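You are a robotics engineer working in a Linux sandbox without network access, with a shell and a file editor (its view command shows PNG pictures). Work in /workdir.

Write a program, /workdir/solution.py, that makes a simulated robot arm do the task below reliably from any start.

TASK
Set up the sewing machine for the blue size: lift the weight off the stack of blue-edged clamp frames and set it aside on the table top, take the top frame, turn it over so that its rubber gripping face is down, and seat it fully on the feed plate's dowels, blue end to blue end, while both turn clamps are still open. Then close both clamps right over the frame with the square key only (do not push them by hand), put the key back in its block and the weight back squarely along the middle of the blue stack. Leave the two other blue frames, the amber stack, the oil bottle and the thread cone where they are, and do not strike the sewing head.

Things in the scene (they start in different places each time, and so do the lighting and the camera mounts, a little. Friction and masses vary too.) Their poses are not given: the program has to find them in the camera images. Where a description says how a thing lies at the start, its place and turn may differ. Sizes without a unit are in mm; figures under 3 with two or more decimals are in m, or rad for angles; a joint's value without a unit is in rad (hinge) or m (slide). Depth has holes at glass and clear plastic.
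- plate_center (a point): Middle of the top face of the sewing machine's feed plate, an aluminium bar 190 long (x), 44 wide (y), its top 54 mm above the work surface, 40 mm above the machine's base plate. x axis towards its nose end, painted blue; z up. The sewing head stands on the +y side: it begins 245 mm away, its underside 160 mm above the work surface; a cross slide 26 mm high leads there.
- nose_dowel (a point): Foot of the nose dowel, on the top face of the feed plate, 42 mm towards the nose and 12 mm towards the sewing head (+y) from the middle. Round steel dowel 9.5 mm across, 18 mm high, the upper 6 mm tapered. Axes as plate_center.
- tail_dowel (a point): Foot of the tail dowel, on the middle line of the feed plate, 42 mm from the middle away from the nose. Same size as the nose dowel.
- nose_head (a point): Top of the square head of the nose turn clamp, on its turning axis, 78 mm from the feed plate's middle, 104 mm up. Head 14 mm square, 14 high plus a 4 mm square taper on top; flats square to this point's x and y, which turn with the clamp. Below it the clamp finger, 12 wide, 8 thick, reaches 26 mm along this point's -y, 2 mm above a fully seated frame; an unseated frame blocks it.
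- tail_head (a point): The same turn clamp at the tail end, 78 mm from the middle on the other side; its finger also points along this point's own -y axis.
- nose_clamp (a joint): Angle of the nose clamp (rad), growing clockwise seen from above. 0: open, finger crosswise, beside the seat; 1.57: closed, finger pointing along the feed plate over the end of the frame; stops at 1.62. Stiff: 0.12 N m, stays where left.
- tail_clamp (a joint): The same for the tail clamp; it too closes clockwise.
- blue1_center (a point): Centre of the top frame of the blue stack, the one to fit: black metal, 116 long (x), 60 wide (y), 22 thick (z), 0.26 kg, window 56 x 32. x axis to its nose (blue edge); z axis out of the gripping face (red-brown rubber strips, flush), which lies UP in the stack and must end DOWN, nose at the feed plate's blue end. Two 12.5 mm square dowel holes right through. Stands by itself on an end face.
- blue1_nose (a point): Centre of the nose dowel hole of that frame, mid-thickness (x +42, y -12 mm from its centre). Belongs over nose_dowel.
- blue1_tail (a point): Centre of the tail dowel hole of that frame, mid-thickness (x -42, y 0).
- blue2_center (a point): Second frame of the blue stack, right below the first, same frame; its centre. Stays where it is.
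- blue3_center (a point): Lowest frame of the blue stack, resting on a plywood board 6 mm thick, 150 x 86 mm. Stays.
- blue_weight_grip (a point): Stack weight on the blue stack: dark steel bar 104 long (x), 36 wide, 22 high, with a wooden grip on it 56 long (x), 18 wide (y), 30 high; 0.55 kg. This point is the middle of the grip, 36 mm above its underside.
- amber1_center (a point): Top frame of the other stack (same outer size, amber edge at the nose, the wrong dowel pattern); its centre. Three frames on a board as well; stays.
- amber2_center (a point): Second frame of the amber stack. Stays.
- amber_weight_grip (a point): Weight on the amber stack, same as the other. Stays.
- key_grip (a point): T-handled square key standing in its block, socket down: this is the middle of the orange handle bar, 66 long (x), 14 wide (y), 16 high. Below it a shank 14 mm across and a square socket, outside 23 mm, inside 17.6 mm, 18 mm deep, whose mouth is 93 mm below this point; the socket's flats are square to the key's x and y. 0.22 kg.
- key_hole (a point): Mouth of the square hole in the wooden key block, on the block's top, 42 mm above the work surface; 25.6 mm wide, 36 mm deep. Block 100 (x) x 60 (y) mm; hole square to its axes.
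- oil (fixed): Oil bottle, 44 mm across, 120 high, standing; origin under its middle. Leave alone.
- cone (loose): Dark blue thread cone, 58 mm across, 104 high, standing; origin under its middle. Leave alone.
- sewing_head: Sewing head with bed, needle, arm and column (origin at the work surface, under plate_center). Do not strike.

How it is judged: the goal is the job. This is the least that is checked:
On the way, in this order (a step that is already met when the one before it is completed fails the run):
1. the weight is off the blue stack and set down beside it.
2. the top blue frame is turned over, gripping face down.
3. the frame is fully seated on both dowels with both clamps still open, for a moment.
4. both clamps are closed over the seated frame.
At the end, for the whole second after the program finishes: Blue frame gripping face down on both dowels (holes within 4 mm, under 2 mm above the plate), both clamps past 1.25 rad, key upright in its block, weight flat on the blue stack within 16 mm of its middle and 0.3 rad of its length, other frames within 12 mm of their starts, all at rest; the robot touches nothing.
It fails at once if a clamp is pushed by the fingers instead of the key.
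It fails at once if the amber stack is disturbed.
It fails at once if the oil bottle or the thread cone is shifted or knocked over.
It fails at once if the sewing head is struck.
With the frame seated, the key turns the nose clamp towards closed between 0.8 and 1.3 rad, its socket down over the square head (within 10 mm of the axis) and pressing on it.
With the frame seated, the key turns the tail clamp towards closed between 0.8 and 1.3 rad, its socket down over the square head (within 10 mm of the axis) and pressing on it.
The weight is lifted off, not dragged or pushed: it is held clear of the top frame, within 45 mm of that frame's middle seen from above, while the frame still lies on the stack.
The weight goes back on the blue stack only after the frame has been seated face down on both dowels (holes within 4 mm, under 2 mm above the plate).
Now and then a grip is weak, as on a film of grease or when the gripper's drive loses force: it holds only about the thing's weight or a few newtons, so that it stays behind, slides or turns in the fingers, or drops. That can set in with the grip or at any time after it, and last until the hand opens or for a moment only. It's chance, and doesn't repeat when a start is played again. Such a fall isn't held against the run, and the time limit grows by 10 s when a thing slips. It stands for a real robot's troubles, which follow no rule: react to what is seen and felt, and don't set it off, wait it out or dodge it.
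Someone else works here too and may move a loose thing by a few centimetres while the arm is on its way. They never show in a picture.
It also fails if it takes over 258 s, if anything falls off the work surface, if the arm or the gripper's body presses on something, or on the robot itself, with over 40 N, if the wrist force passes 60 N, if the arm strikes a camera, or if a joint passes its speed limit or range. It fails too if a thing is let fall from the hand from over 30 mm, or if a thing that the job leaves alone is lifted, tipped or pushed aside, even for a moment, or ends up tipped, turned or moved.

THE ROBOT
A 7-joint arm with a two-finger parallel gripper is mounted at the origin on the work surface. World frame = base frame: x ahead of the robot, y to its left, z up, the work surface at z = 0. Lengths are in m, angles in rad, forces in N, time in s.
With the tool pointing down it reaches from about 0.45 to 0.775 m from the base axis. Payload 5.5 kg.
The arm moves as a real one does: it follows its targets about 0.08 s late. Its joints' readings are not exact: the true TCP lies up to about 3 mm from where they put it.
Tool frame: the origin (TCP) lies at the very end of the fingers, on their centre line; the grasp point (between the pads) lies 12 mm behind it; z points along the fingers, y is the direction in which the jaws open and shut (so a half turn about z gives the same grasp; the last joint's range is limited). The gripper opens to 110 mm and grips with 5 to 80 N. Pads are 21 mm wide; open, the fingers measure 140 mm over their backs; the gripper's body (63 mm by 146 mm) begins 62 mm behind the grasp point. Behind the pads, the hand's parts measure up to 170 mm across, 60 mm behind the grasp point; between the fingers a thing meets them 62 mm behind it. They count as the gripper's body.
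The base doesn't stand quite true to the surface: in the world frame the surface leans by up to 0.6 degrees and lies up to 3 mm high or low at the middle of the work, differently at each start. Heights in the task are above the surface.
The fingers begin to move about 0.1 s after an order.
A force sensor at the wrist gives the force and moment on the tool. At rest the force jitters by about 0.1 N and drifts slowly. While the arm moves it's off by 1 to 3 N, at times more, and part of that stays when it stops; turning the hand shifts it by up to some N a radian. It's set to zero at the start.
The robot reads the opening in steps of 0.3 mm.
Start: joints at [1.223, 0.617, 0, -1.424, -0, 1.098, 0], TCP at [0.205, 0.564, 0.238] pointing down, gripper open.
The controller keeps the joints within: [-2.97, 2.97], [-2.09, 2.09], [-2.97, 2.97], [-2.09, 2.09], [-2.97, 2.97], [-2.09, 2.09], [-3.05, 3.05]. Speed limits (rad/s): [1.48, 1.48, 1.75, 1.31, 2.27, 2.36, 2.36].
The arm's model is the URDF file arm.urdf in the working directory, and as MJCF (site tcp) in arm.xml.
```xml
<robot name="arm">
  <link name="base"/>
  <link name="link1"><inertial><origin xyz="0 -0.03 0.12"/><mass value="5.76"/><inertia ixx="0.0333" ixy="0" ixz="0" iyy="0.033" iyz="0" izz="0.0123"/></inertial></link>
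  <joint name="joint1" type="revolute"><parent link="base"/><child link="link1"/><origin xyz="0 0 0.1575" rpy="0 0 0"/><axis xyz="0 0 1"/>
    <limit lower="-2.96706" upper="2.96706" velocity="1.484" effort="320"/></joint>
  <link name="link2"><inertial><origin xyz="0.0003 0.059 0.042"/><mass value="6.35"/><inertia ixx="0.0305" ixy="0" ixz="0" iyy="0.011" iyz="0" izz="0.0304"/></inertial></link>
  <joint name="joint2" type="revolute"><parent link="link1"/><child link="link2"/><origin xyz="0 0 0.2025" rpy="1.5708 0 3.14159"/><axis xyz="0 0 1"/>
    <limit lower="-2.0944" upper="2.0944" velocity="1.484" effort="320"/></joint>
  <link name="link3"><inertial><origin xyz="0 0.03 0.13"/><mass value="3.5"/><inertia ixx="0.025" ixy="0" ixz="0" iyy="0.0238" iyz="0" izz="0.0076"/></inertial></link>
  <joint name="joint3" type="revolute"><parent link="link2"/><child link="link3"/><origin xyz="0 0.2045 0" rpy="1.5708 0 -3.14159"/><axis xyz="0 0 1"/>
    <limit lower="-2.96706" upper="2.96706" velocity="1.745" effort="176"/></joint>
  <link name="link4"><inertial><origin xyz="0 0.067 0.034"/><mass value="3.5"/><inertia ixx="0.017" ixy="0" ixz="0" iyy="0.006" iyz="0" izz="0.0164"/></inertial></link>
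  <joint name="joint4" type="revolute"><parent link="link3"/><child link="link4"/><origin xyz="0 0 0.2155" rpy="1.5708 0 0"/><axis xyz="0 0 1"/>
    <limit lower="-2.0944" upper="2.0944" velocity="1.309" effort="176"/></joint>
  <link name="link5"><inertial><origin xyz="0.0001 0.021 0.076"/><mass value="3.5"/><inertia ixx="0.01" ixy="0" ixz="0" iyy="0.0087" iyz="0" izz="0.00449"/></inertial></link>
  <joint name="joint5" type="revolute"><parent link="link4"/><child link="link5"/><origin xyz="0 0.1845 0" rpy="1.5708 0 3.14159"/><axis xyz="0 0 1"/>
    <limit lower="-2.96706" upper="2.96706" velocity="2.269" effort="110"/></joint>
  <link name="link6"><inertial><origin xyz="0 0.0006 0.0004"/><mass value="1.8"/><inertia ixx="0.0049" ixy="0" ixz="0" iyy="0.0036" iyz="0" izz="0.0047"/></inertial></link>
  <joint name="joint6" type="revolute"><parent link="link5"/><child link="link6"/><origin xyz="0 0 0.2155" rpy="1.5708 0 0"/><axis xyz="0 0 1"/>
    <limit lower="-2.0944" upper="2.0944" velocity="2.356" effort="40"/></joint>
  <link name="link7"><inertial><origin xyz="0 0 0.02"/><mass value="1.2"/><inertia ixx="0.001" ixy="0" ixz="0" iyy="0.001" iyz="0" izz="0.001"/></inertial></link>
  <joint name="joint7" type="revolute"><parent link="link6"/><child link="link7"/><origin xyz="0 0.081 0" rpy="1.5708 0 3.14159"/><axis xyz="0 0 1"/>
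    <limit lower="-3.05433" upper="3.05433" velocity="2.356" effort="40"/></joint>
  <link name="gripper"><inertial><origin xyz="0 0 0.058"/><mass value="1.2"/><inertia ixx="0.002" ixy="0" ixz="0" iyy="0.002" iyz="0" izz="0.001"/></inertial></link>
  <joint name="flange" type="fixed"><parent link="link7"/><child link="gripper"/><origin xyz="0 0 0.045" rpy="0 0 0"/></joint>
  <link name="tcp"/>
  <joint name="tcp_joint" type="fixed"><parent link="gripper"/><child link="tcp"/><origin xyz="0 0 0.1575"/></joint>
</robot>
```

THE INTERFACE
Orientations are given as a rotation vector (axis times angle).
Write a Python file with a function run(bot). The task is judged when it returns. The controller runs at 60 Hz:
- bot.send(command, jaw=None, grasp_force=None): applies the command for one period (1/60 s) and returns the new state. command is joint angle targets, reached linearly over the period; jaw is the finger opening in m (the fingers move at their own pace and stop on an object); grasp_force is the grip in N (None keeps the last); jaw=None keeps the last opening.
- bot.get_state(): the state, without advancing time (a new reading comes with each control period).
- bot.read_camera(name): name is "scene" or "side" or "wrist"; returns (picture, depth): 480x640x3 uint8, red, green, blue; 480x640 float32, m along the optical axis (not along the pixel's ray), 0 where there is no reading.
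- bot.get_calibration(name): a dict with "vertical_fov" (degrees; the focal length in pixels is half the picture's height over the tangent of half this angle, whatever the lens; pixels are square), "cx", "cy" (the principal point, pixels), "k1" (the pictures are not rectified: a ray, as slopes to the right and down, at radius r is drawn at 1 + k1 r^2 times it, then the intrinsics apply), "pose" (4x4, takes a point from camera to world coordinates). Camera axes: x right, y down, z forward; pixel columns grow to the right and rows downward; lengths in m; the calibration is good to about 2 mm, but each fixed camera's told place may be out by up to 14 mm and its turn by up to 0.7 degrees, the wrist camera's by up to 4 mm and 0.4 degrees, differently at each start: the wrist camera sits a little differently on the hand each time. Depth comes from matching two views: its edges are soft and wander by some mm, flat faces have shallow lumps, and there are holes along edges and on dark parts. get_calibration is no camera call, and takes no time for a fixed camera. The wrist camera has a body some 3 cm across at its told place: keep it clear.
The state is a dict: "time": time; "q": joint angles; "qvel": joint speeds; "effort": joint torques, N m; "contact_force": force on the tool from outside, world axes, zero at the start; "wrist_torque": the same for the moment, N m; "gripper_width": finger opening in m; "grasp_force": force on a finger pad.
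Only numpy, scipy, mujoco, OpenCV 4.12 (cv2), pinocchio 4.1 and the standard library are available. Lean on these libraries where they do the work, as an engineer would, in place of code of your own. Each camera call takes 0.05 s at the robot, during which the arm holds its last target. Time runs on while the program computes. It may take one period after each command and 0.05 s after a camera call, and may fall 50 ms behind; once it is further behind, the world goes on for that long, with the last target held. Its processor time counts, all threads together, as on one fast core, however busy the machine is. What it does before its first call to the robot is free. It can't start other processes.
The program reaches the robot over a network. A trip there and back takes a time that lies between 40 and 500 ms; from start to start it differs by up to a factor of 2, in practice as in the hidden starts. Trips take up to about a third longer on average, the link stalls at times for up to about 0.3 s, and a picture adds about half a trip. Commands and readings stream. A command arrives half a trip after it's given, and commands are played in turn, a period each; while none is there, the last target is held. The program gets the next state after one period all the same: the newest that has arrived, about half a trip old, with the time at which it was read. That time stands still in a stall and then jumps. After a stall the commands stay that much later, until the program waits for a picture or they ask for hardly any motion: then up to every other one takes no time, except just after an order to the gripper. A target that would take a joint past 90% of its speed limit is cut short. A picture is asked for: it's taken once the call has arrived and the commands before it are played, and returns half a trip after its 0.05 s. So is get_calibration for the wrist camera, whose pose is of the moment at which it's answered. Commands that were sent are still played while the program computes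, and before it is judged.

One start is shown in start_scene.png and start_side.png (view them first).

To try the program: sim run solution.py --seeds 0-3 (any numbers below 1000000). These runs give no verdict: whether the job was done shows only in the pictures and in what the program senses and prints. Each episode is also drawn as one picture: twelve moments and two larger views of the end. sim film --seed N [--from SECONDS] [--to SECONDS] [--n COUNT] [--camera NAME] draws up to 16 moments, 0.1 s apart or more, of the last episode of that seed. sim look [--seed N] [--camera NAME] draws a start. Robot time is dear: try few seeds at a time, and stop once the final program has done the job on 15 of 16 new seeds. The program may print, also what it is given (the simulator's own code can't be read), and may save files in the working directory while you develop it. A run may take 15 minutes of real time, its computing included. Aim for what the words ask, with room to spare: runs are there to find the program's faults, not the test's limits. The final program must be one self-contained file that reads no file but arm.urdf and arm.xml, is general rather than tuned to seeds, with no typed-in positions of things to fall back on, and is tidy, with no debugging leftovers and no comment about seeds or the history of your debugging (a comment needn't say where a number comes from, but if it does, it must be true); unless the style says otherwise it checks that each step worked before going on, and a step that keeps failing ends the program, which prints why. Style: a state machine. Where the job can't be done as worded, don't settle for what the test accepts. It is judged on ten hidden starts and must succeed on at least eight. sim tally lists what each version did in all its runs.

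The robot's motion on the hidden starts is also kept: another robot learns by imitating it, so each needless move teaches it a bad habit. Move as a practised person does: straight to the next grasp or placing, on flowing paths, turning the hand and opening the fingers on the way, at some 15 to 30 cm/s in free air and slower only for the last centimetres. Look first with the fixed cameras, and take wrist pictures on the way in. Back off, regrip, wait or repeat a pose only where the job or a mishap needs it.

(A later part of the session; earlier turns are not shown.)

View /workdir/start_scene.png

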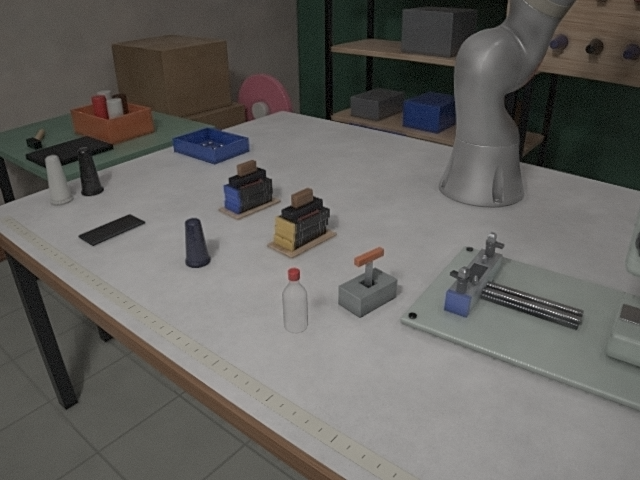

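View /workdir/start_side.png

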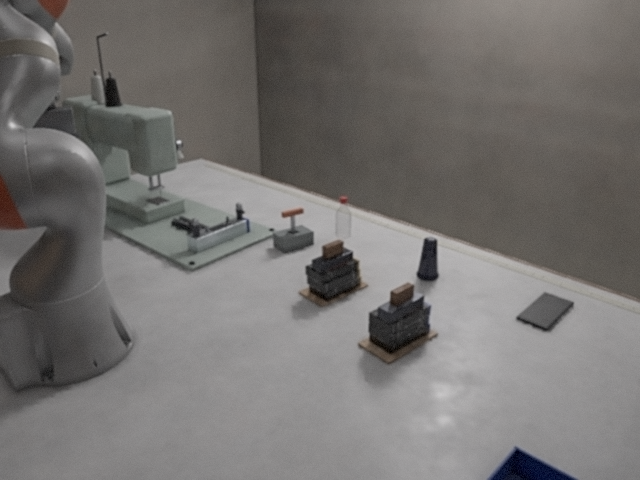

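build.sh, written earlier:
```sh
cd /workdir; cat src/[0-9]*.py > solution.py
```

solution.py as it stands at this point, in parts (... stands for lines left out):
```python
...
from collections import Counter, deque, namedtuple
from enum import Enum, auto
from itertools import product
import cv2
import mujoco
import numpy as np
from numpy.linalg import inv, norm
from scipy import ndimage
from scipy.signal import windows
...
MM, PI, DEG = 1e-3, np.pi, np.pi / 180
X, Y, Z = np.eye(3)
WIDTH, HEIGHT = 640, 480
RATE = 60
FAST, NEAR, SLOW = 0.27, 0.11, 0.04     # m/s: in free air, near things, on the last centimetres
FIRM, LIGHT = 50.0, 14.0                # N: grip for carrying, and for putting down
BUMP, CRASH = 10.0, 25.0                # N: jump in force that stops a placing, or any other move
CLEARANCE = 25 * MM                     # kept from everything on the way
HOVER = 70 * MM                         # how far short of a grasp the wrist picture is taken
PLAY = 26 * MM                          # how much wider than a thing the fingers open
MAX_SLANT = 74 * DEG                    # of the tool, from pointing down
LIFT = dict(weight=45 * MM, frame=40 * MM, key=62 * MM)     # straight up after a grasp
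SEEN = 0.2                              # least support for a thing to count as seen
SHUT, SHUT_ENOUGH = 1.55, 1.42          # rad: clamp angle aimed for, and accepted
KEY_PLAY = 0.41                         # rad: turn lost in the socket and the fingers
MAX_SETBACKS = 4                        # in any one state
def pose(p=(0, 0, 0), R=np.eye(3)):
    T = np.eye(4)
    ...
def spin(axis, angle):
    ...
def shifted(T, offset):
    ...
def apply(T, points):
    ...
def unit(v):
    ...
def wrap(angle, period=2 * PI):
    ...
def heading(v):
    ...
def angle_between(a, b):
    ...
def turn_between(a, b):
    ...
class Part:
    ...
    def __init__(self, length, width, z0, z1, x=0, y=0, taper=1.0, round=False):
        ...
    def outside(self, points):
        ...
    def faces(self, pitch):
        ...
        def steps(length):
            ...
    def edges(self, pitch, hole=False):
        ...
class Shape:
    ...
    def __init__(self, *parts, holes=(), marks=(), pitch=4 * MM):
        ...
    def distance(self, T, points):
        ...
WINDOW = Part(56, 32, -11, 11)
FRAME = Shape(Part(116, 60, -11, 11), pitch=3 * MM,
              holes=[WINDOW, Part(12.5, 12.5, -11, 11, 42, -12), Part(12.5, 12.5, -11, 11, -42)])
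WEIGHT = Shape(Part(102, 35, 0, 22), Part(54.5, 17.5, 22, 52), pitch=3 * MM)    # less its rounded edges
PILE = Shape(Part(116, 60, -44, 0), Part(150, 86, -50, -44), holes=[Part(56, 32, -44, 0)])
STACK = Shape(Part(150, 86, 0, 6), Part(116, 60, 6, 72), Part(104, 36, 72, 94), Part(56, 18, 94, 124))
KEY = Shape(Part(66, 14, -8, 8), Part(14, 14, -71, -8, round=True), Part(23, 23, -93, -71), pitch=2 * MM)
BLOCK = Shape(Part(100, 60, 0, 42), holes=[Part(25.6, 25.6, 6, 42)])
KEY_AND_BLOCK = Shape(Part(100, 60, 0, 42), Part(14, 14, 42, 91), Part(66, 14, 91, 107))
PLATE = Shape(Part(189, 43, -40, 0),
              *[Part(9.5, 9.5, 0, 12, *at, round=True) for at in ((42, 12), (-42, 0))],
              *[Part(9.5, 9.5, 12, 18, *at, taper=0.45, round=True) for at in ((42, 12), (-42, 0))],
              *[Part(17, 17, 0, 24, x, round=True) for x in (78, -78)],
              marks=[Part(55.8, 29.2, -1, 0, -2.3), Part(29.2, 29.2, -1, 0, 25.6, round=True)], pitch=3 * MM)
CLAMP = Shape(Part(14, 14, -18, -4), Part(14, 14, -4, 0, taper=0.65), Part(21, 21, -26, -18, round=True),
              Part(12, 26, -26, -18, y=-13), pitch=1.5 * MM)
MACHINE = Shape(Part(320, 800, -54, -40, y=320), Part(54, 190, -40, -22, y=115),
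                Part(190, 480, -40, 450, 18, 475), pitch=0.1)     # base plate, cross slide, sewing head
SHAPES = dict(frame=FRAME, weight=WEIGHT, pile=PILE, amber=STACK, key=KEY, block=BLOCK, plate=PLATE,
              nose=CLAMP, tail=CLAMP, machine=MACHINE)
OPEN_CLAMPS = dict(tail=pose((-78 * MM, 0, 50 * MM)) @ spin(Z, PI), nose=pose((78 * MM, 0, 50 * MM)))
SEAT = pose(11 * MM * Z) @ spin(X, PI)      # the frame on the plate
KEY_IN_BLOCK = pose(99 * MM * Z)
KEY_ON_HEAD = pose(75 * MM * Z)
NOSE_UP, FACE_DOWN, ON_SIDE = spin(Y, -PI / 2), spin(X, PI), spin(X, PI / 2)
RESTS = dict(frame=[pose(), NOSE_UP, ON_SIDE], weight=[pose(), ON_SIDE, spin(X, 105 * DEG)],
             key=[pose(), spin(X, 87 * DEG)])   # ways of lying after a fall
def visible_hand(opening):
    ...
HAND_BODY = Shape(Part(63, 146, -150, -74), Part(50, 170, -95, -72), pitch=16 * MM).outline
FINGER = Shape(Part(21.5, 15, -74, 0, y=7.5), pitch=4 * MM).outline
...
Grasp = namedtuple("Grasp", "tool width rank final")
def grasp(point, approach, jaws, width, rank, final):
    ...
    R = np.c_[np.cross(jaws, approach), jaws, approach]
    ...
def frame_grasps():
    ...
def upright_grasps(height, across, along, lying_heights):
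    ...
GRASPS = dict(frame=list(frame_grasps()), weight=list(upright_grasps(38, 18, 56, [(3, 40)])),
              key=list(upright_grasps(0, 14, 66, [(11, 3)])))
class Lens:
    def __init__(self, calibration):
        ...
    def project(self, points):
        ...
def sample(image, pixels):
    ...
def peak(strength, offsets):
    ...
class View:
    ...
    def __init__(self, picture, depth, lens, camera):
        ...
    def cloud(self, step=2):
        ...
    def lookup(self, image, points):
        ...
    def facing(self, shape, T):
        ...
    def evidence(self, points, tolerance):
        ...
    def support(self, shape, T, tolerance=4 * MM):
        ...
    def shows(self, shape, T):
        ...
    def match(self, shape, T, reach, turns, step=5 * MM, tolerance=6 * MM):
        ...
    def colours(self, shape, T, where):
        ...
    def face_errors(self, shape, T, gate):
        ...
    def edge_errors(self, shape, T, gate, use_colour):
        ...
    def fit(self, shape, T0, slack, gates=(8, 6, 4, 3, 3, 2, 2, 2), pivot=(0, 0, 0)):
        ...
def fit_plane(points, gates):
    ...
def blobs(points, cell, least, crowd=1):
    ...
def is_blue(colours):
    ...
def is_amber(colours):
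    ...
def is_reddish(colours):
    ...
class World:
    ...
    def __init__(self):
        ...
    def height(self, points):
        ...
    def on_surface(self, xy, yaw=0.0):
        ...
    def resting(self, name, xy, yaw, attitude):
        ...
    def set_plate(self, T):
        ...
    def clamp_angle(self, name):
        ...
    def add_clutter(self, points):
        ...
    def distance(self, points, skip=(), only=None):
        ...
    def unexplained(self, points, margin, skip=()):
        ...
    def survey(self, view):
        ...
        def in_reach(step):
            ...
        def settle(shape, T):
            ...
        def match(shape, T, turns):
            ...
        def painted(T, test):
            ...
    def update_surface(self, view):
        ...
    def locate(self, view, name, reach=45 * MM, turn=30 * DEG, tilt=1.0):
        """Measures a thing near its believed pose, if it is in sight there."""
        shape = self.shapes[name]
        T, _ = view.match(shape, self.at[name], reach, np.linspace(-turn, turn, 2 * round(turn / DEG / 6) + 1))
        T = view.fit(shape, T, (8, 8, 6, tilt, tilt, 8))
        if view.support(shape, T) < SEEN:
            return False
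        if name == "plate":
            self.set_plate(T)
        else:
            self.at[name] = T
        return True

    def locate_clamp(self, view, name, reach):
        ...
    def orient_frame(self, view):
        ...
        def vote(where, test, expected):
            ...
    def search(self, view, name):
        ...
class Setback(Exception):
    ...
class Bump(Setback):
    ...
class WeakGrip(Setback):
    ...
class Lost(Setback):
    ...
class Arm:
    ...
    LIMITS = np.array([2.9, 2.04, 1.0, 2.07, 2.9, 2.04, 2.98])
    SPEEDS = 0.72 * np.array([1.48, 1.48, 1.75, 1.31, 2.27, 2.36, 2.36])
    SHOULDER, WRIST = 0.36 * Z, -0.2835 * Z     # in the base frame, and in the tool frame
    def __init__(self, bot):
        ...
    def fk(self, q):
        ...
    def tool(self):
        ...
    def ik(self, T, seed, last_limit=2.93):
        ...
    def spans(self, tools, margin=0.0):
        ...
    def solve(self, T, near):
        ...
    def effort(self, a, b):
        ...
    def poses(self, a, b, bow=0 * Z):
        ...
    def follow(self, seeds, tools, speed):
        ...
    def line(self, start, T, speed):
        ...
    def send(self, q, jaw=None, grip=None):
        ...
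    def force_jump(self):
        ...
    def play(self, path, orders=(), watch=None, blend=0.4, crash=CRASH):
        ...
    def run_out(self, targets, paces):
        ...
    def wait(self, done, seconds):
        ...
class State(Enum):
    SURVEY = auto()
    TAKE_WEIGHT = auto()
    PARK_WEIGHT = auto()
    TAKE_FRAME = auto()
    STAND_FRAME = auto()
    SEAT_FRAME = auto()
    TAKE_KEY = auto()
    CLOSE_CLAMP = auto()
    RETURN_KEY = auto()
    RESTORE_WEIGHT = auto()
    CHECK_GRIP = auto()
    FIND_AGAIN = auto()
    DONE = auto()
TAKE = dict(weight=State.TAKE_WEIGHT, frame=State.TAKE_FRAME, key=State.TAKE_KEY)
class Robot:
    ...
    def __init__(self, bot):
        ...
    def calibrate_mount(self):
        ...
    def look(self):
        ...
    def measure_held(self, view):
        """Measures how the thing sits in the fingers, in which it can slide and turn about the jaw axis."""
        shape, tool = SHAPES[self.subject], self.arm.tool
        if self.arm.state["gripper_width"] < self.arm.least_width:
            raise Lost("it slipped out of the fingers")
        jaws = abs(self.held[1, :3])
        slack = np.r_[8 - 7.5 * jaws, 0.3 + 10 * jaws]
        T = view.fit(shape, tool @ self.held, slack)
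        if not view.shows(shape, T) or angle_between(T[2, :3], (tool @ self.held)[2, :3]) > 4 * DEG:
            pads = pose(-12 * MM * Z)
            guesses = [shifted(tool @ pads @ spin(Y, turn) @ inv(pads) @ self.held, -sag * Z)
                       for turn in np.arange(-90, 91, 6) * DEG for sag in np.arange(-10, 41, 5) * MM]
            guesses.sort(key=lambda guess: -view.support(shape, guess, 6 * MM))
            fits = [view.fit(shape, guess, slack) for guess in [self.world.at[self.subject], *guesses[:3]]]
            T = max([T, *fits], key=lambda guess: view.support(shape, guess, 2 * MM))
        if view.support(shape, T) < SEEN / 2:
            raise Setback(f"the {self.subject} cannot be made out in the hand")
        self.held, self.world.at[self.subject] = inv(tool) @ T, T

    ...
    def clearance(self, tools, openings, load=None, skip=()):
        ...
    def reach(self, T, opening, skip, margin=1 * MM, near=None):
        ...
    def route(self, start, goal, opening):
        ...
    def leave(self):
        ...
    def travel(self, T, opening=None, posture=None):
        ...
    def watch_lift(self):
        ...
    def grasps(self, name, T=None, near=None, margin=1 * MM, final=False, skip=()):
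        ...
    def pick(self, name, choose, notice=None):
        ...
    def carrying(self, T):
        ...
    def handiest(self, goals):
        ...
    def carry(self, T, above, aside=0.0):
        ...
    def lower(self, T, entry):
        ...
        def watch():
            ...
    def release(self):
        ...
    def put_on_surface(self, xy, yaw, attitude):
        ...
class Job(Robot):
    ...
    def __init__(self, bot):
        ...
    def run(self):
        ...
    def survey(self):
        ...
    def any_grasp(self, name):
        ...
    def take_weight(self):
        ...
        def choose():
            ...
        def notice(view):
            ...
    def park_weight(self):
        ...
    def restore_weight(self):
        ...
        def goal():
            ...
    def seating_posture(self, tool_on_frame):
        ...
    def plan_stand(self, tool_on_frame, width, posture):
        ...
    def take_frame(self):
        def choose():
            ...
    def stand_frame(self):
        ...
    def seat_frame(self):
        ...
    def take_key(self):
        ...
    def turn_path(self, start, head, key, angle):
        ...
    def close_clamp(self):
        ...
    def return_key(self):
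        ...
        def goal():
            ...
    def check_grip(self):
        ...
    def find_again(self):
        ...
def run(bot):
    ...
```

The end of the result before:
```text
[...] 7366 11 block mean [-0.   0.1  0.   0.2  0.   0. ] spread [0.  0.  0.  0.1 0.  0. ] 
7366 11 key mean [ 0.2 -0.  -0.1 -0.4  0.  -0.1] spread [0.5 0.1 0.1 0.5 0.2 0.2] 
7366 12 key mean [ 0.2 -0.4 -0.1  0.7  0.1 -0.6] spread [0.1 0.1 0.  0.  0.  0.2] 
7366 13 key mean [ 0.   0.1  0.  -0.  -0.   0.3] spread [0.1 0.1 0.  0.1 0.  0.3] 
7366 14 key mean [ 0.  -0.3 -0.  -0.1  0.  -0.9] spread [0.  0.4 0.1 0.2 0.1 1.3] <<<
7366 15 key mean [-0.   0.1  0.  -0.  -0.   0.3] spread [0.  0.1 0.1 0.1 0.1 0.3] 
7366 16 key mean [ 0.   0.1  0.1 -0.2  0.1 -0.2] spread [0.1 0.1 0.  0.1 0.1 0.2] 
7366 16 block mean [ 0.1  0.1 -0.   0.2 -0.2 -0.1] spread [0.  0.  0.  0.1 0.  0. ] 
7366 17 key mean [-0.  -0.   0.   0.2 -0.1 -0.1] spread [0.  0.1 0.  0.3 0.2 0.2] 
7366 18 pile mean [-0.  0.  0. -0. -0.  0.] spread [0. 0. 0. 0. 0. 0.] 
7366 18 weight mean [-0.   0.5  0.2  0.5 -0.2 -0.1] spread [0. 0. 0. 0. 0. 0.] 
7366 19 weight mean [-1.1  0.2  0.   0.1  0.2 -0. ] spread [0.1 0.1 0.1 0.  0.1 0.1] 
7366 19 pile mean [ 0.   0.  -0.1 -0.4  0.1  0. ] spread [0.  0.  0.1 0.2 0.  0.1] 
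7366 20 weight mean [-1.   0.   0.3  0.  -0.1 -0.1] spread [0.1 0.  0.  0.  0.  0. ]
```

```bash
cd /workdir; python3 - <<'E'
exec(open('/workdir/dev/ed.py').read())
between('40','        T, _ = view.match(shape, self.at[name], reach','        if view.support(shape, T) < SEEN','''        turns = np.linspace(-turn, turn, 2 * round(turn / DEG / 7.5) + 1)
        T, _ = view.match(shape, self.at[name], reach, turns, step=7.5 * MM)
        T, _ = view.match(shape, T, 6 * MM, np.arange(-6, 7, 2) * DEG, step=2 * MM)
        T = view.fit(shape, T, (8, 8, 6, tilt, tilt, 8), gates=(6, 4, 3, 3, 2, 2, 2))
''')
E
bash dev/build.sh; rm data/r_*
cat > dev/show.py <<'E'
import sys,glob,re
for t in sys.argv[1:] or [f[7:11] for f in sorted(glob.glob('data/r_*.txt'))]:
    print('#####',t)
    for l in open(f'/workdir/data/r_{t}.txt'):
        l=l.rstrip(); m=re.search(r'\[([^\]]*)\]',l)
        if '==' in l: print(l.split()[0],l.split()[-1],end='; '); continue
        if ('held' in l or 'locate' in l or 'lower' in l) and m:
            v=[abs(float(x)) for x in m.group(1).split()]; on=re.search(r'on (\S+) thr (\S+)',l); ang=re.search(r'ang (\S+)',l)
            odd='False' in l or ('held' in l and max(v)>2.5) or ('lower' in l and max(v)>6) or ('locate' in l and not ang and max(v)>20) or (on and not ang and (float(on[1])<.3 or float(on[2])>.25*float(on[1])))
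            if ang and not odd: print('ang',ang[1],end='; ')
            if not odd: continue
        print('\n',l)
E
sim run dev/rec.py --seeds 3-10; python3 dev/show.py
```

```text
seed 3: ran (61.76 s, 1.68 s of it while the program computed)
  peaks (forces smoothed over 0.04 s; joint_speed as a share of its limit): {'wrist_N': 24.44, 'joint_speed': 0.72}
  printed:
    30.2 s, TAKE_KEY: it is not where it was
    33.1 s, TAKE_KEY: it is not where it was
    The frame is seated and clamped; key and weight are back.
    tag 9568
seed 4: ran (42.85 s, 1.31 s of it while the program computed)
  peaks (forces smoothed over 0.04 s; joint_speed as a share of its limit): {'wrist_N': 20.06, 'joint_speed': 0.72}
  printed:
    37.8 s, CLOSE_CLAMP: the nose clamp is not in sight
    38.8 s, CLOSE_CLAMP: the nose clamp is not in sight
    39.5 s, CLOSE_CLAMP: the nose clamp is not in sight
    40.2 s, CLOSE_CLAMP: the nose clamp is not in sight
    41.1 s, CLOSE_CLAMP: the nose clamp is not in sight
    Giving up: CLOSE_CLAMP keeps failing.
    tag 6024
seed 5: ran (54.57 s, 1.16 s of it while the program computed)
  peaks (forces smoothed over 0.04 s; joint_speed as a share of its limit): {'wrist_N': 6.83, 'joint_speed': 0.72}
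  printed:
    The frame is seated and clamped; key and weight are back.
    tag 7366
seed 6: ran (46.97 s, 0.67 s of it while the program computed)
  peaks (forces smoothed over 0.04 s; joint_speed as a share of its limit): {'wrist_N': 26.33, 'joint_speed': 0.72}
  printed:
    40.0 s, CLOSE_CLAMP: something is in the way
    41.4 s, CLOSE_CLAMP: something is in the way
    42.8 s, CLOSE_CLAMP: something is in the way
    44.1 s, CLOSE_CLAMP: something is in the way
    45.5 s, CLOSE_CLAMP: something is in the way
    Giving up: CLOSE_CLAMP keeps failing.
    tag 5096
seed 7: ran (43.3 s, 0.9 s of it while the program computed)
  peaks (forces smoothed over 0.04 s; joint_speed as a share of its limit): {'wrist_N': 7.72, 'joint_speed': 0.72}
  printed:
    38.3 s, CLOSE_CLAMP: the nose clamp is not in sight
    39.1 s, CLOSE_CLAMP: the nose clamp is not in sight
    39.9 s, CLOSE_CLAMP: the nose clamp is not in sight
    40.8 s, CLOSE_CLAMP: the nose clamp is not in sight
    41.6 s, CLOSE_CLAMP: the nose clamp is not in sight
    Giving up: CLOSE_CLAMP keeps failing.
    tag 6425
seed 8: ran (58.02 s, 0.96 s of it while the program computed)
  peaks (forces smoothed over 0.04 s; joint_speed as a share of its limit): {'wrist_N': 10.8, 'joint_speed': 0.72}
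  printed:
    The frame is seated and clamped; key and weight are back.
    tag 7045
seed 9: ran (57.15 s, 0.93 s of it while the program computed)
  peaks (forces smoothed over 0.04 s; joint_speed as a share of its limit): {'wrist_N': 19.3, 'joint_speed': 0.72}
  printed:
    26.7 s, TAKE_KEY: it is not where it was
    The frame is seated and clamped; key and weight are back.
    tag 3765
seed 10: ran (50.36 s, 1.09 s of it while the program computed)
  peaks (forces smoothed over 0.04 s; joint_speed as a share of its limit): {'wrist_N': 46.28, 'joint_speed': 0.72}
  printed:
    39.1 s, CLOSE_CLAMP: something is in the way
    40.5 s, CLOSE_CLAMP: something is in the way
    41.9 s, CLOSE_CLAMP: something is in the way
    43.3 s, CLOSE_CLAMP: something is in the way
    48.9 s, CLOSE_CLAMP: the nose clamp is not shut
    Giving up: CLOSE_CLAMP keeps failing.
    tag 4329
seed 3 drawn, picture: /workdir/pics/film_25_3.png
seed 4 drawn, picture: /workdir/pics/film_25_4.png
seed 5 drawn, picture: /workdir/pics/film_25_5.png
seed 6 drawn, picture: /workdir/pics/film_25_6.png
seed 7 drawn, picture: /workdir/pics/film_25_7.png
seed 8 drawn, picture: /workdir/pics/film_25_8.png
seed 9 drawn, picture: /workdir/pics/film_25_9.png
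seed 10 drawn, picture: /workdir/pics/film_25_10.png
8 run
##### 3765
0.0 SURVEY; 0.0 TAKE_WEIGHT; 6.1 PARK_WEIGHT; 8.9 TAKE_FRAME; 12.2 STAND_FRAME; 16.0 TAKE_FRAME; 20.1 SEAT_FRAME; 24.7 TAKE_KEY; 
   26.7   locate key False [ 0.  0. -0.  0.  0.  0.] on 0.30 thr 0.18 52ms
26.7 FIND_AGAIN; 
   27.1   locate key False [ 0.  0. -0.  0.  0.  0.] on 0.30 thr 0.17 18ms

   29.8   locate amber False [ 0. -0.  0.  0.  0.  0.] on 0.00 thr 0.00 20ms

   29.8   locate key True [ 671.5   26.7   97.3    0.5    1.2 -169.8] on 0.68 thr 0.10 247ms
29.8 TAKE_KEY; 32.7 CLOSE_CLAMP; ang 0.13; ang 1.53; 38.5 CLOSE_CLAMP; ang 0.09; ang 1.54; 44.2 RETURN_KEY; 48.3 TAKE_WEIGHT; 51.8 RESTORE_WEIGHT; 
 low grip: []
##### 4329
0.0 SURVEY; 0.0 TAKE_WEIGHT; 7.8 PARK_WEIGHT; 10.8 TAKE_FRAME; 
   10.8    plan_stand 168ms
14.4 STAND_FRAME; 18.3 TAKE_FRAME; 22.5 SEAT_FRAME; 27.2 TAKE_KEY; 31.5 CLOSE_CLAMP; ang -0.10; ang 1.57; 37.7 CLOSE_CLAMP; 39.1 CLOSE_CLAMP; 40.5 CLOSE_CLAMP; 41.9 CLOSE_CLAMP; 43.3 CLOSE_CLAMP; 
   44.5   held [ -1.4   0.1  -4.7  -0.  -23.5   0.2] on 0.63 thr 0.00 216ms
ang 0.25; 
   48.9   locate nose False [0. 0. 0. 0. 0. 0.] on 0.00 thr 0.00 8ms ang 0.25

 low grip: []
##### 5096
0.0 SURVEY; 0.0 TAKE_WEIGHT; 6.7 PARK_WEIGHT; 9.9 TAKE_FRAME; 14.3 STAND_FRAME; 18.5 TAKE_FRAME; 22.8 SEAT_FRAME; 
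   27.1   lower dF max [1.  6.2 2.5] end [-0.2  2.2 -0.8]
27.5 TAKE_KEY; 32.1 CLOSE_CLAMP; ang 0.26; ang 1.58; 38.5 CLOSE_CLAMP; 40.0 CLOSE_CLAMP; 41.4 CLOSE_CLAMP; 42.8 CLOSE_CLAMP; 44.1 CLOSE_CLAMP; 
 low grip: []
##### 6024
0.0 SURVEY; 0.0 TAKE_WEIGHT; 7.1 PARK_WEIGHT; 9.9 TAKE_FRAME; 13.3 STAND_FRAME; 
   13.3    route 119ms
17.5 TAKE_FRAME; 
   17.5    route 87ms
21.6 SEAT_FRAME; 26.2 TAKE_KEY; 30.5 CLOSE_CLAMP; ang 0.28; ang 1.59; 36.2 CLOSE_CLAMP; 
   37.8   locate nose False [0. 0. 0. 0. 0. 0.] on 0.36 thr 0.32 32ms ang -0.00
37.8 CLOSE_CLAMP; 
   38.8   locate nose False [0. 0. 0. 0. 0. 0.] on 0.41 thr 0.30 16ms ang -0.00
38.8 CLOSE_CLAMP; 
   39.5   locate nose False [0. 0. 0. 0. 0. 0.] on 0.40 thr 0.33 12ms ang -0.00
39.5 CLOSE_CLAMP; 
   40.2   locate nose False [0. 0. 0. 0. 0. 0.] on 0.39 thr 0.34 28ms ang -0.00
40.2 CLOSE_CLAMP; 
   41.1   locate nose False [0. 0. 0. 0. 0. 0.] on 0.43 thr 0.34 36ms ang -0.00

 low grip: []
##### 6425
0.0 SURVEY; 0.0 TAKE_WEIGHT; 7.1 PARK_WEIGHT; 10.1 TAKE_FRAME; 13.5 STAND_FRAME; 17.4 TAKE_FRAME; 
   17.4    route 80ms
21.7 SEAT_FRAME; 26.4 TAKE_KEY; 30.5 CLOSE_CLAMP; ang 0.19; ang 1.54; 36.5 CLOSE_CLAMP; 
   38.3   locate nose False [0. 0. 0. 0. 0. 0.] on 0.44 thr 0.27 32ms ang 0.00
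38.3 CLOSE_CLAMP; 
   39.1   locate nose False [0. 0. 0. 0. 0. 0.] on 0.47 thr 0.30 22ms ang 0.00
39.1 CLOSE_CLAMP; 
   39.9   locate nose False [0. 0. 0. 0. 0. 0.] on 0.47 thr 0.26 44ms ang 0.00
39.9 CLOSE_CLAMP; 
   40.8   locate nose False [0. 0. 0. 0. 0. 0.] on 0.49 thr 0.28 16ms ang 0.00
40.8 CLOSE_CLAMP; 
   41.6   locate nose False [0. 0. 0. 0. 0. 0.] on 0.49 thr 0.26 26ms ang 0.00

 low grip: []
##### 7045
0.0 SURVEY; 0.0 TAKE_WEIGHT; 
    4.6   locate amber False [0. 0. 0. 0. 0. 0.] on 0.25 thr 0.04 48ms
6.6 PARK_WEIGHT; 9.6 TAKE_FRAME; 
    9.6    plan_stand 100ms
13.1 STAND_FRAME; 
   13.1    route 83ms
17.4 TAKE_FRAME; 22.8 SEAT_FRAME; 27.8 TAKE_KEY; 31.9 CLOSE_CLAMP; ang 0.04; ang 1.49; 37.8 CLOSE_CLAMP; ang -0.10; ang 1.51; 43.6 RETURN_KEY; 47.9 TAKE_WEIGHT; 52.1 RESTORE_WEIGHT; 
 low grip: []
##### 7366
0.0 SURVEY; 0.0 TAKE_WEIGHT; 6.5 PARK_WEIGHT; 9.5 TAKE_FRAME; 13.0 STAND_FRAME; 16.9 TAKE_FRAME; 21.0 SEAT_FRAME; 25.6 TAKE_KEY; 29.6 CLOSE_CLAMP; ang -0.04; ang 1.53; 35.6 CLOSE_CLAMP; ang 0.08; ang 1.55; 41.3 RETURN_KEY; 45.3 TAKE_WEIGHT; 49.0 RESTORE_WEIGHT; 
 low grip: []
##### 9568
0.0 SURVEY; 0.0 TAKE_WEIGHT; 
    0.0    route 167ms
7.6 PARK_WEIGHT; 10.7 TAKE_FRAME; 14.3 STAND_FRAME; 18.4 TAKE_FRAME; 22.8 SEAT_FRAME; 27.4 TAKE_KEY; 
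   30.2   locate key False [ 0. -0.  0.  0.  0.  0.] on 0.27 thr 0.20 40ms
30.2 FIND_AGAIN; 
   30.6   locate key False [ 0. -0.  0.  0.  0.  0.] on 0.29 thr 0.20 28ms

   31.9   locate pile False [0. 0. 0. 0. 0. 0.] on 0.03 thr 0.00 14ms

   31.9   locate plate True [ 1.7 -3.3  0.2  0.1 -0.7 -0.3] on 0.25 thr 0.00 20ms

   31.9   locate key True [620.8 -10.3  96.7   1.   -0.9  21.5] on 0.65 thr 0.05 103ms
31.9 TAKE_KEY; 
   33.1   locate key False [-0.  0.  0.  0.  0.  0.] on 0.40 thr 0.05 32ms
33.1 FIND_AGAIN; 33.5 TAKE_KEY; 36.0 CLOSE_CLAMP; ang 0.20; ang 1.59; 42.1 CLOSE_CLAMP; ang 0.21; ang 1.53; 47.5 RETURN_KEY; 51.6 TAKE_WEIGHT; 56.0 RESTORE_WEIGHT; 
 low grip: []
```

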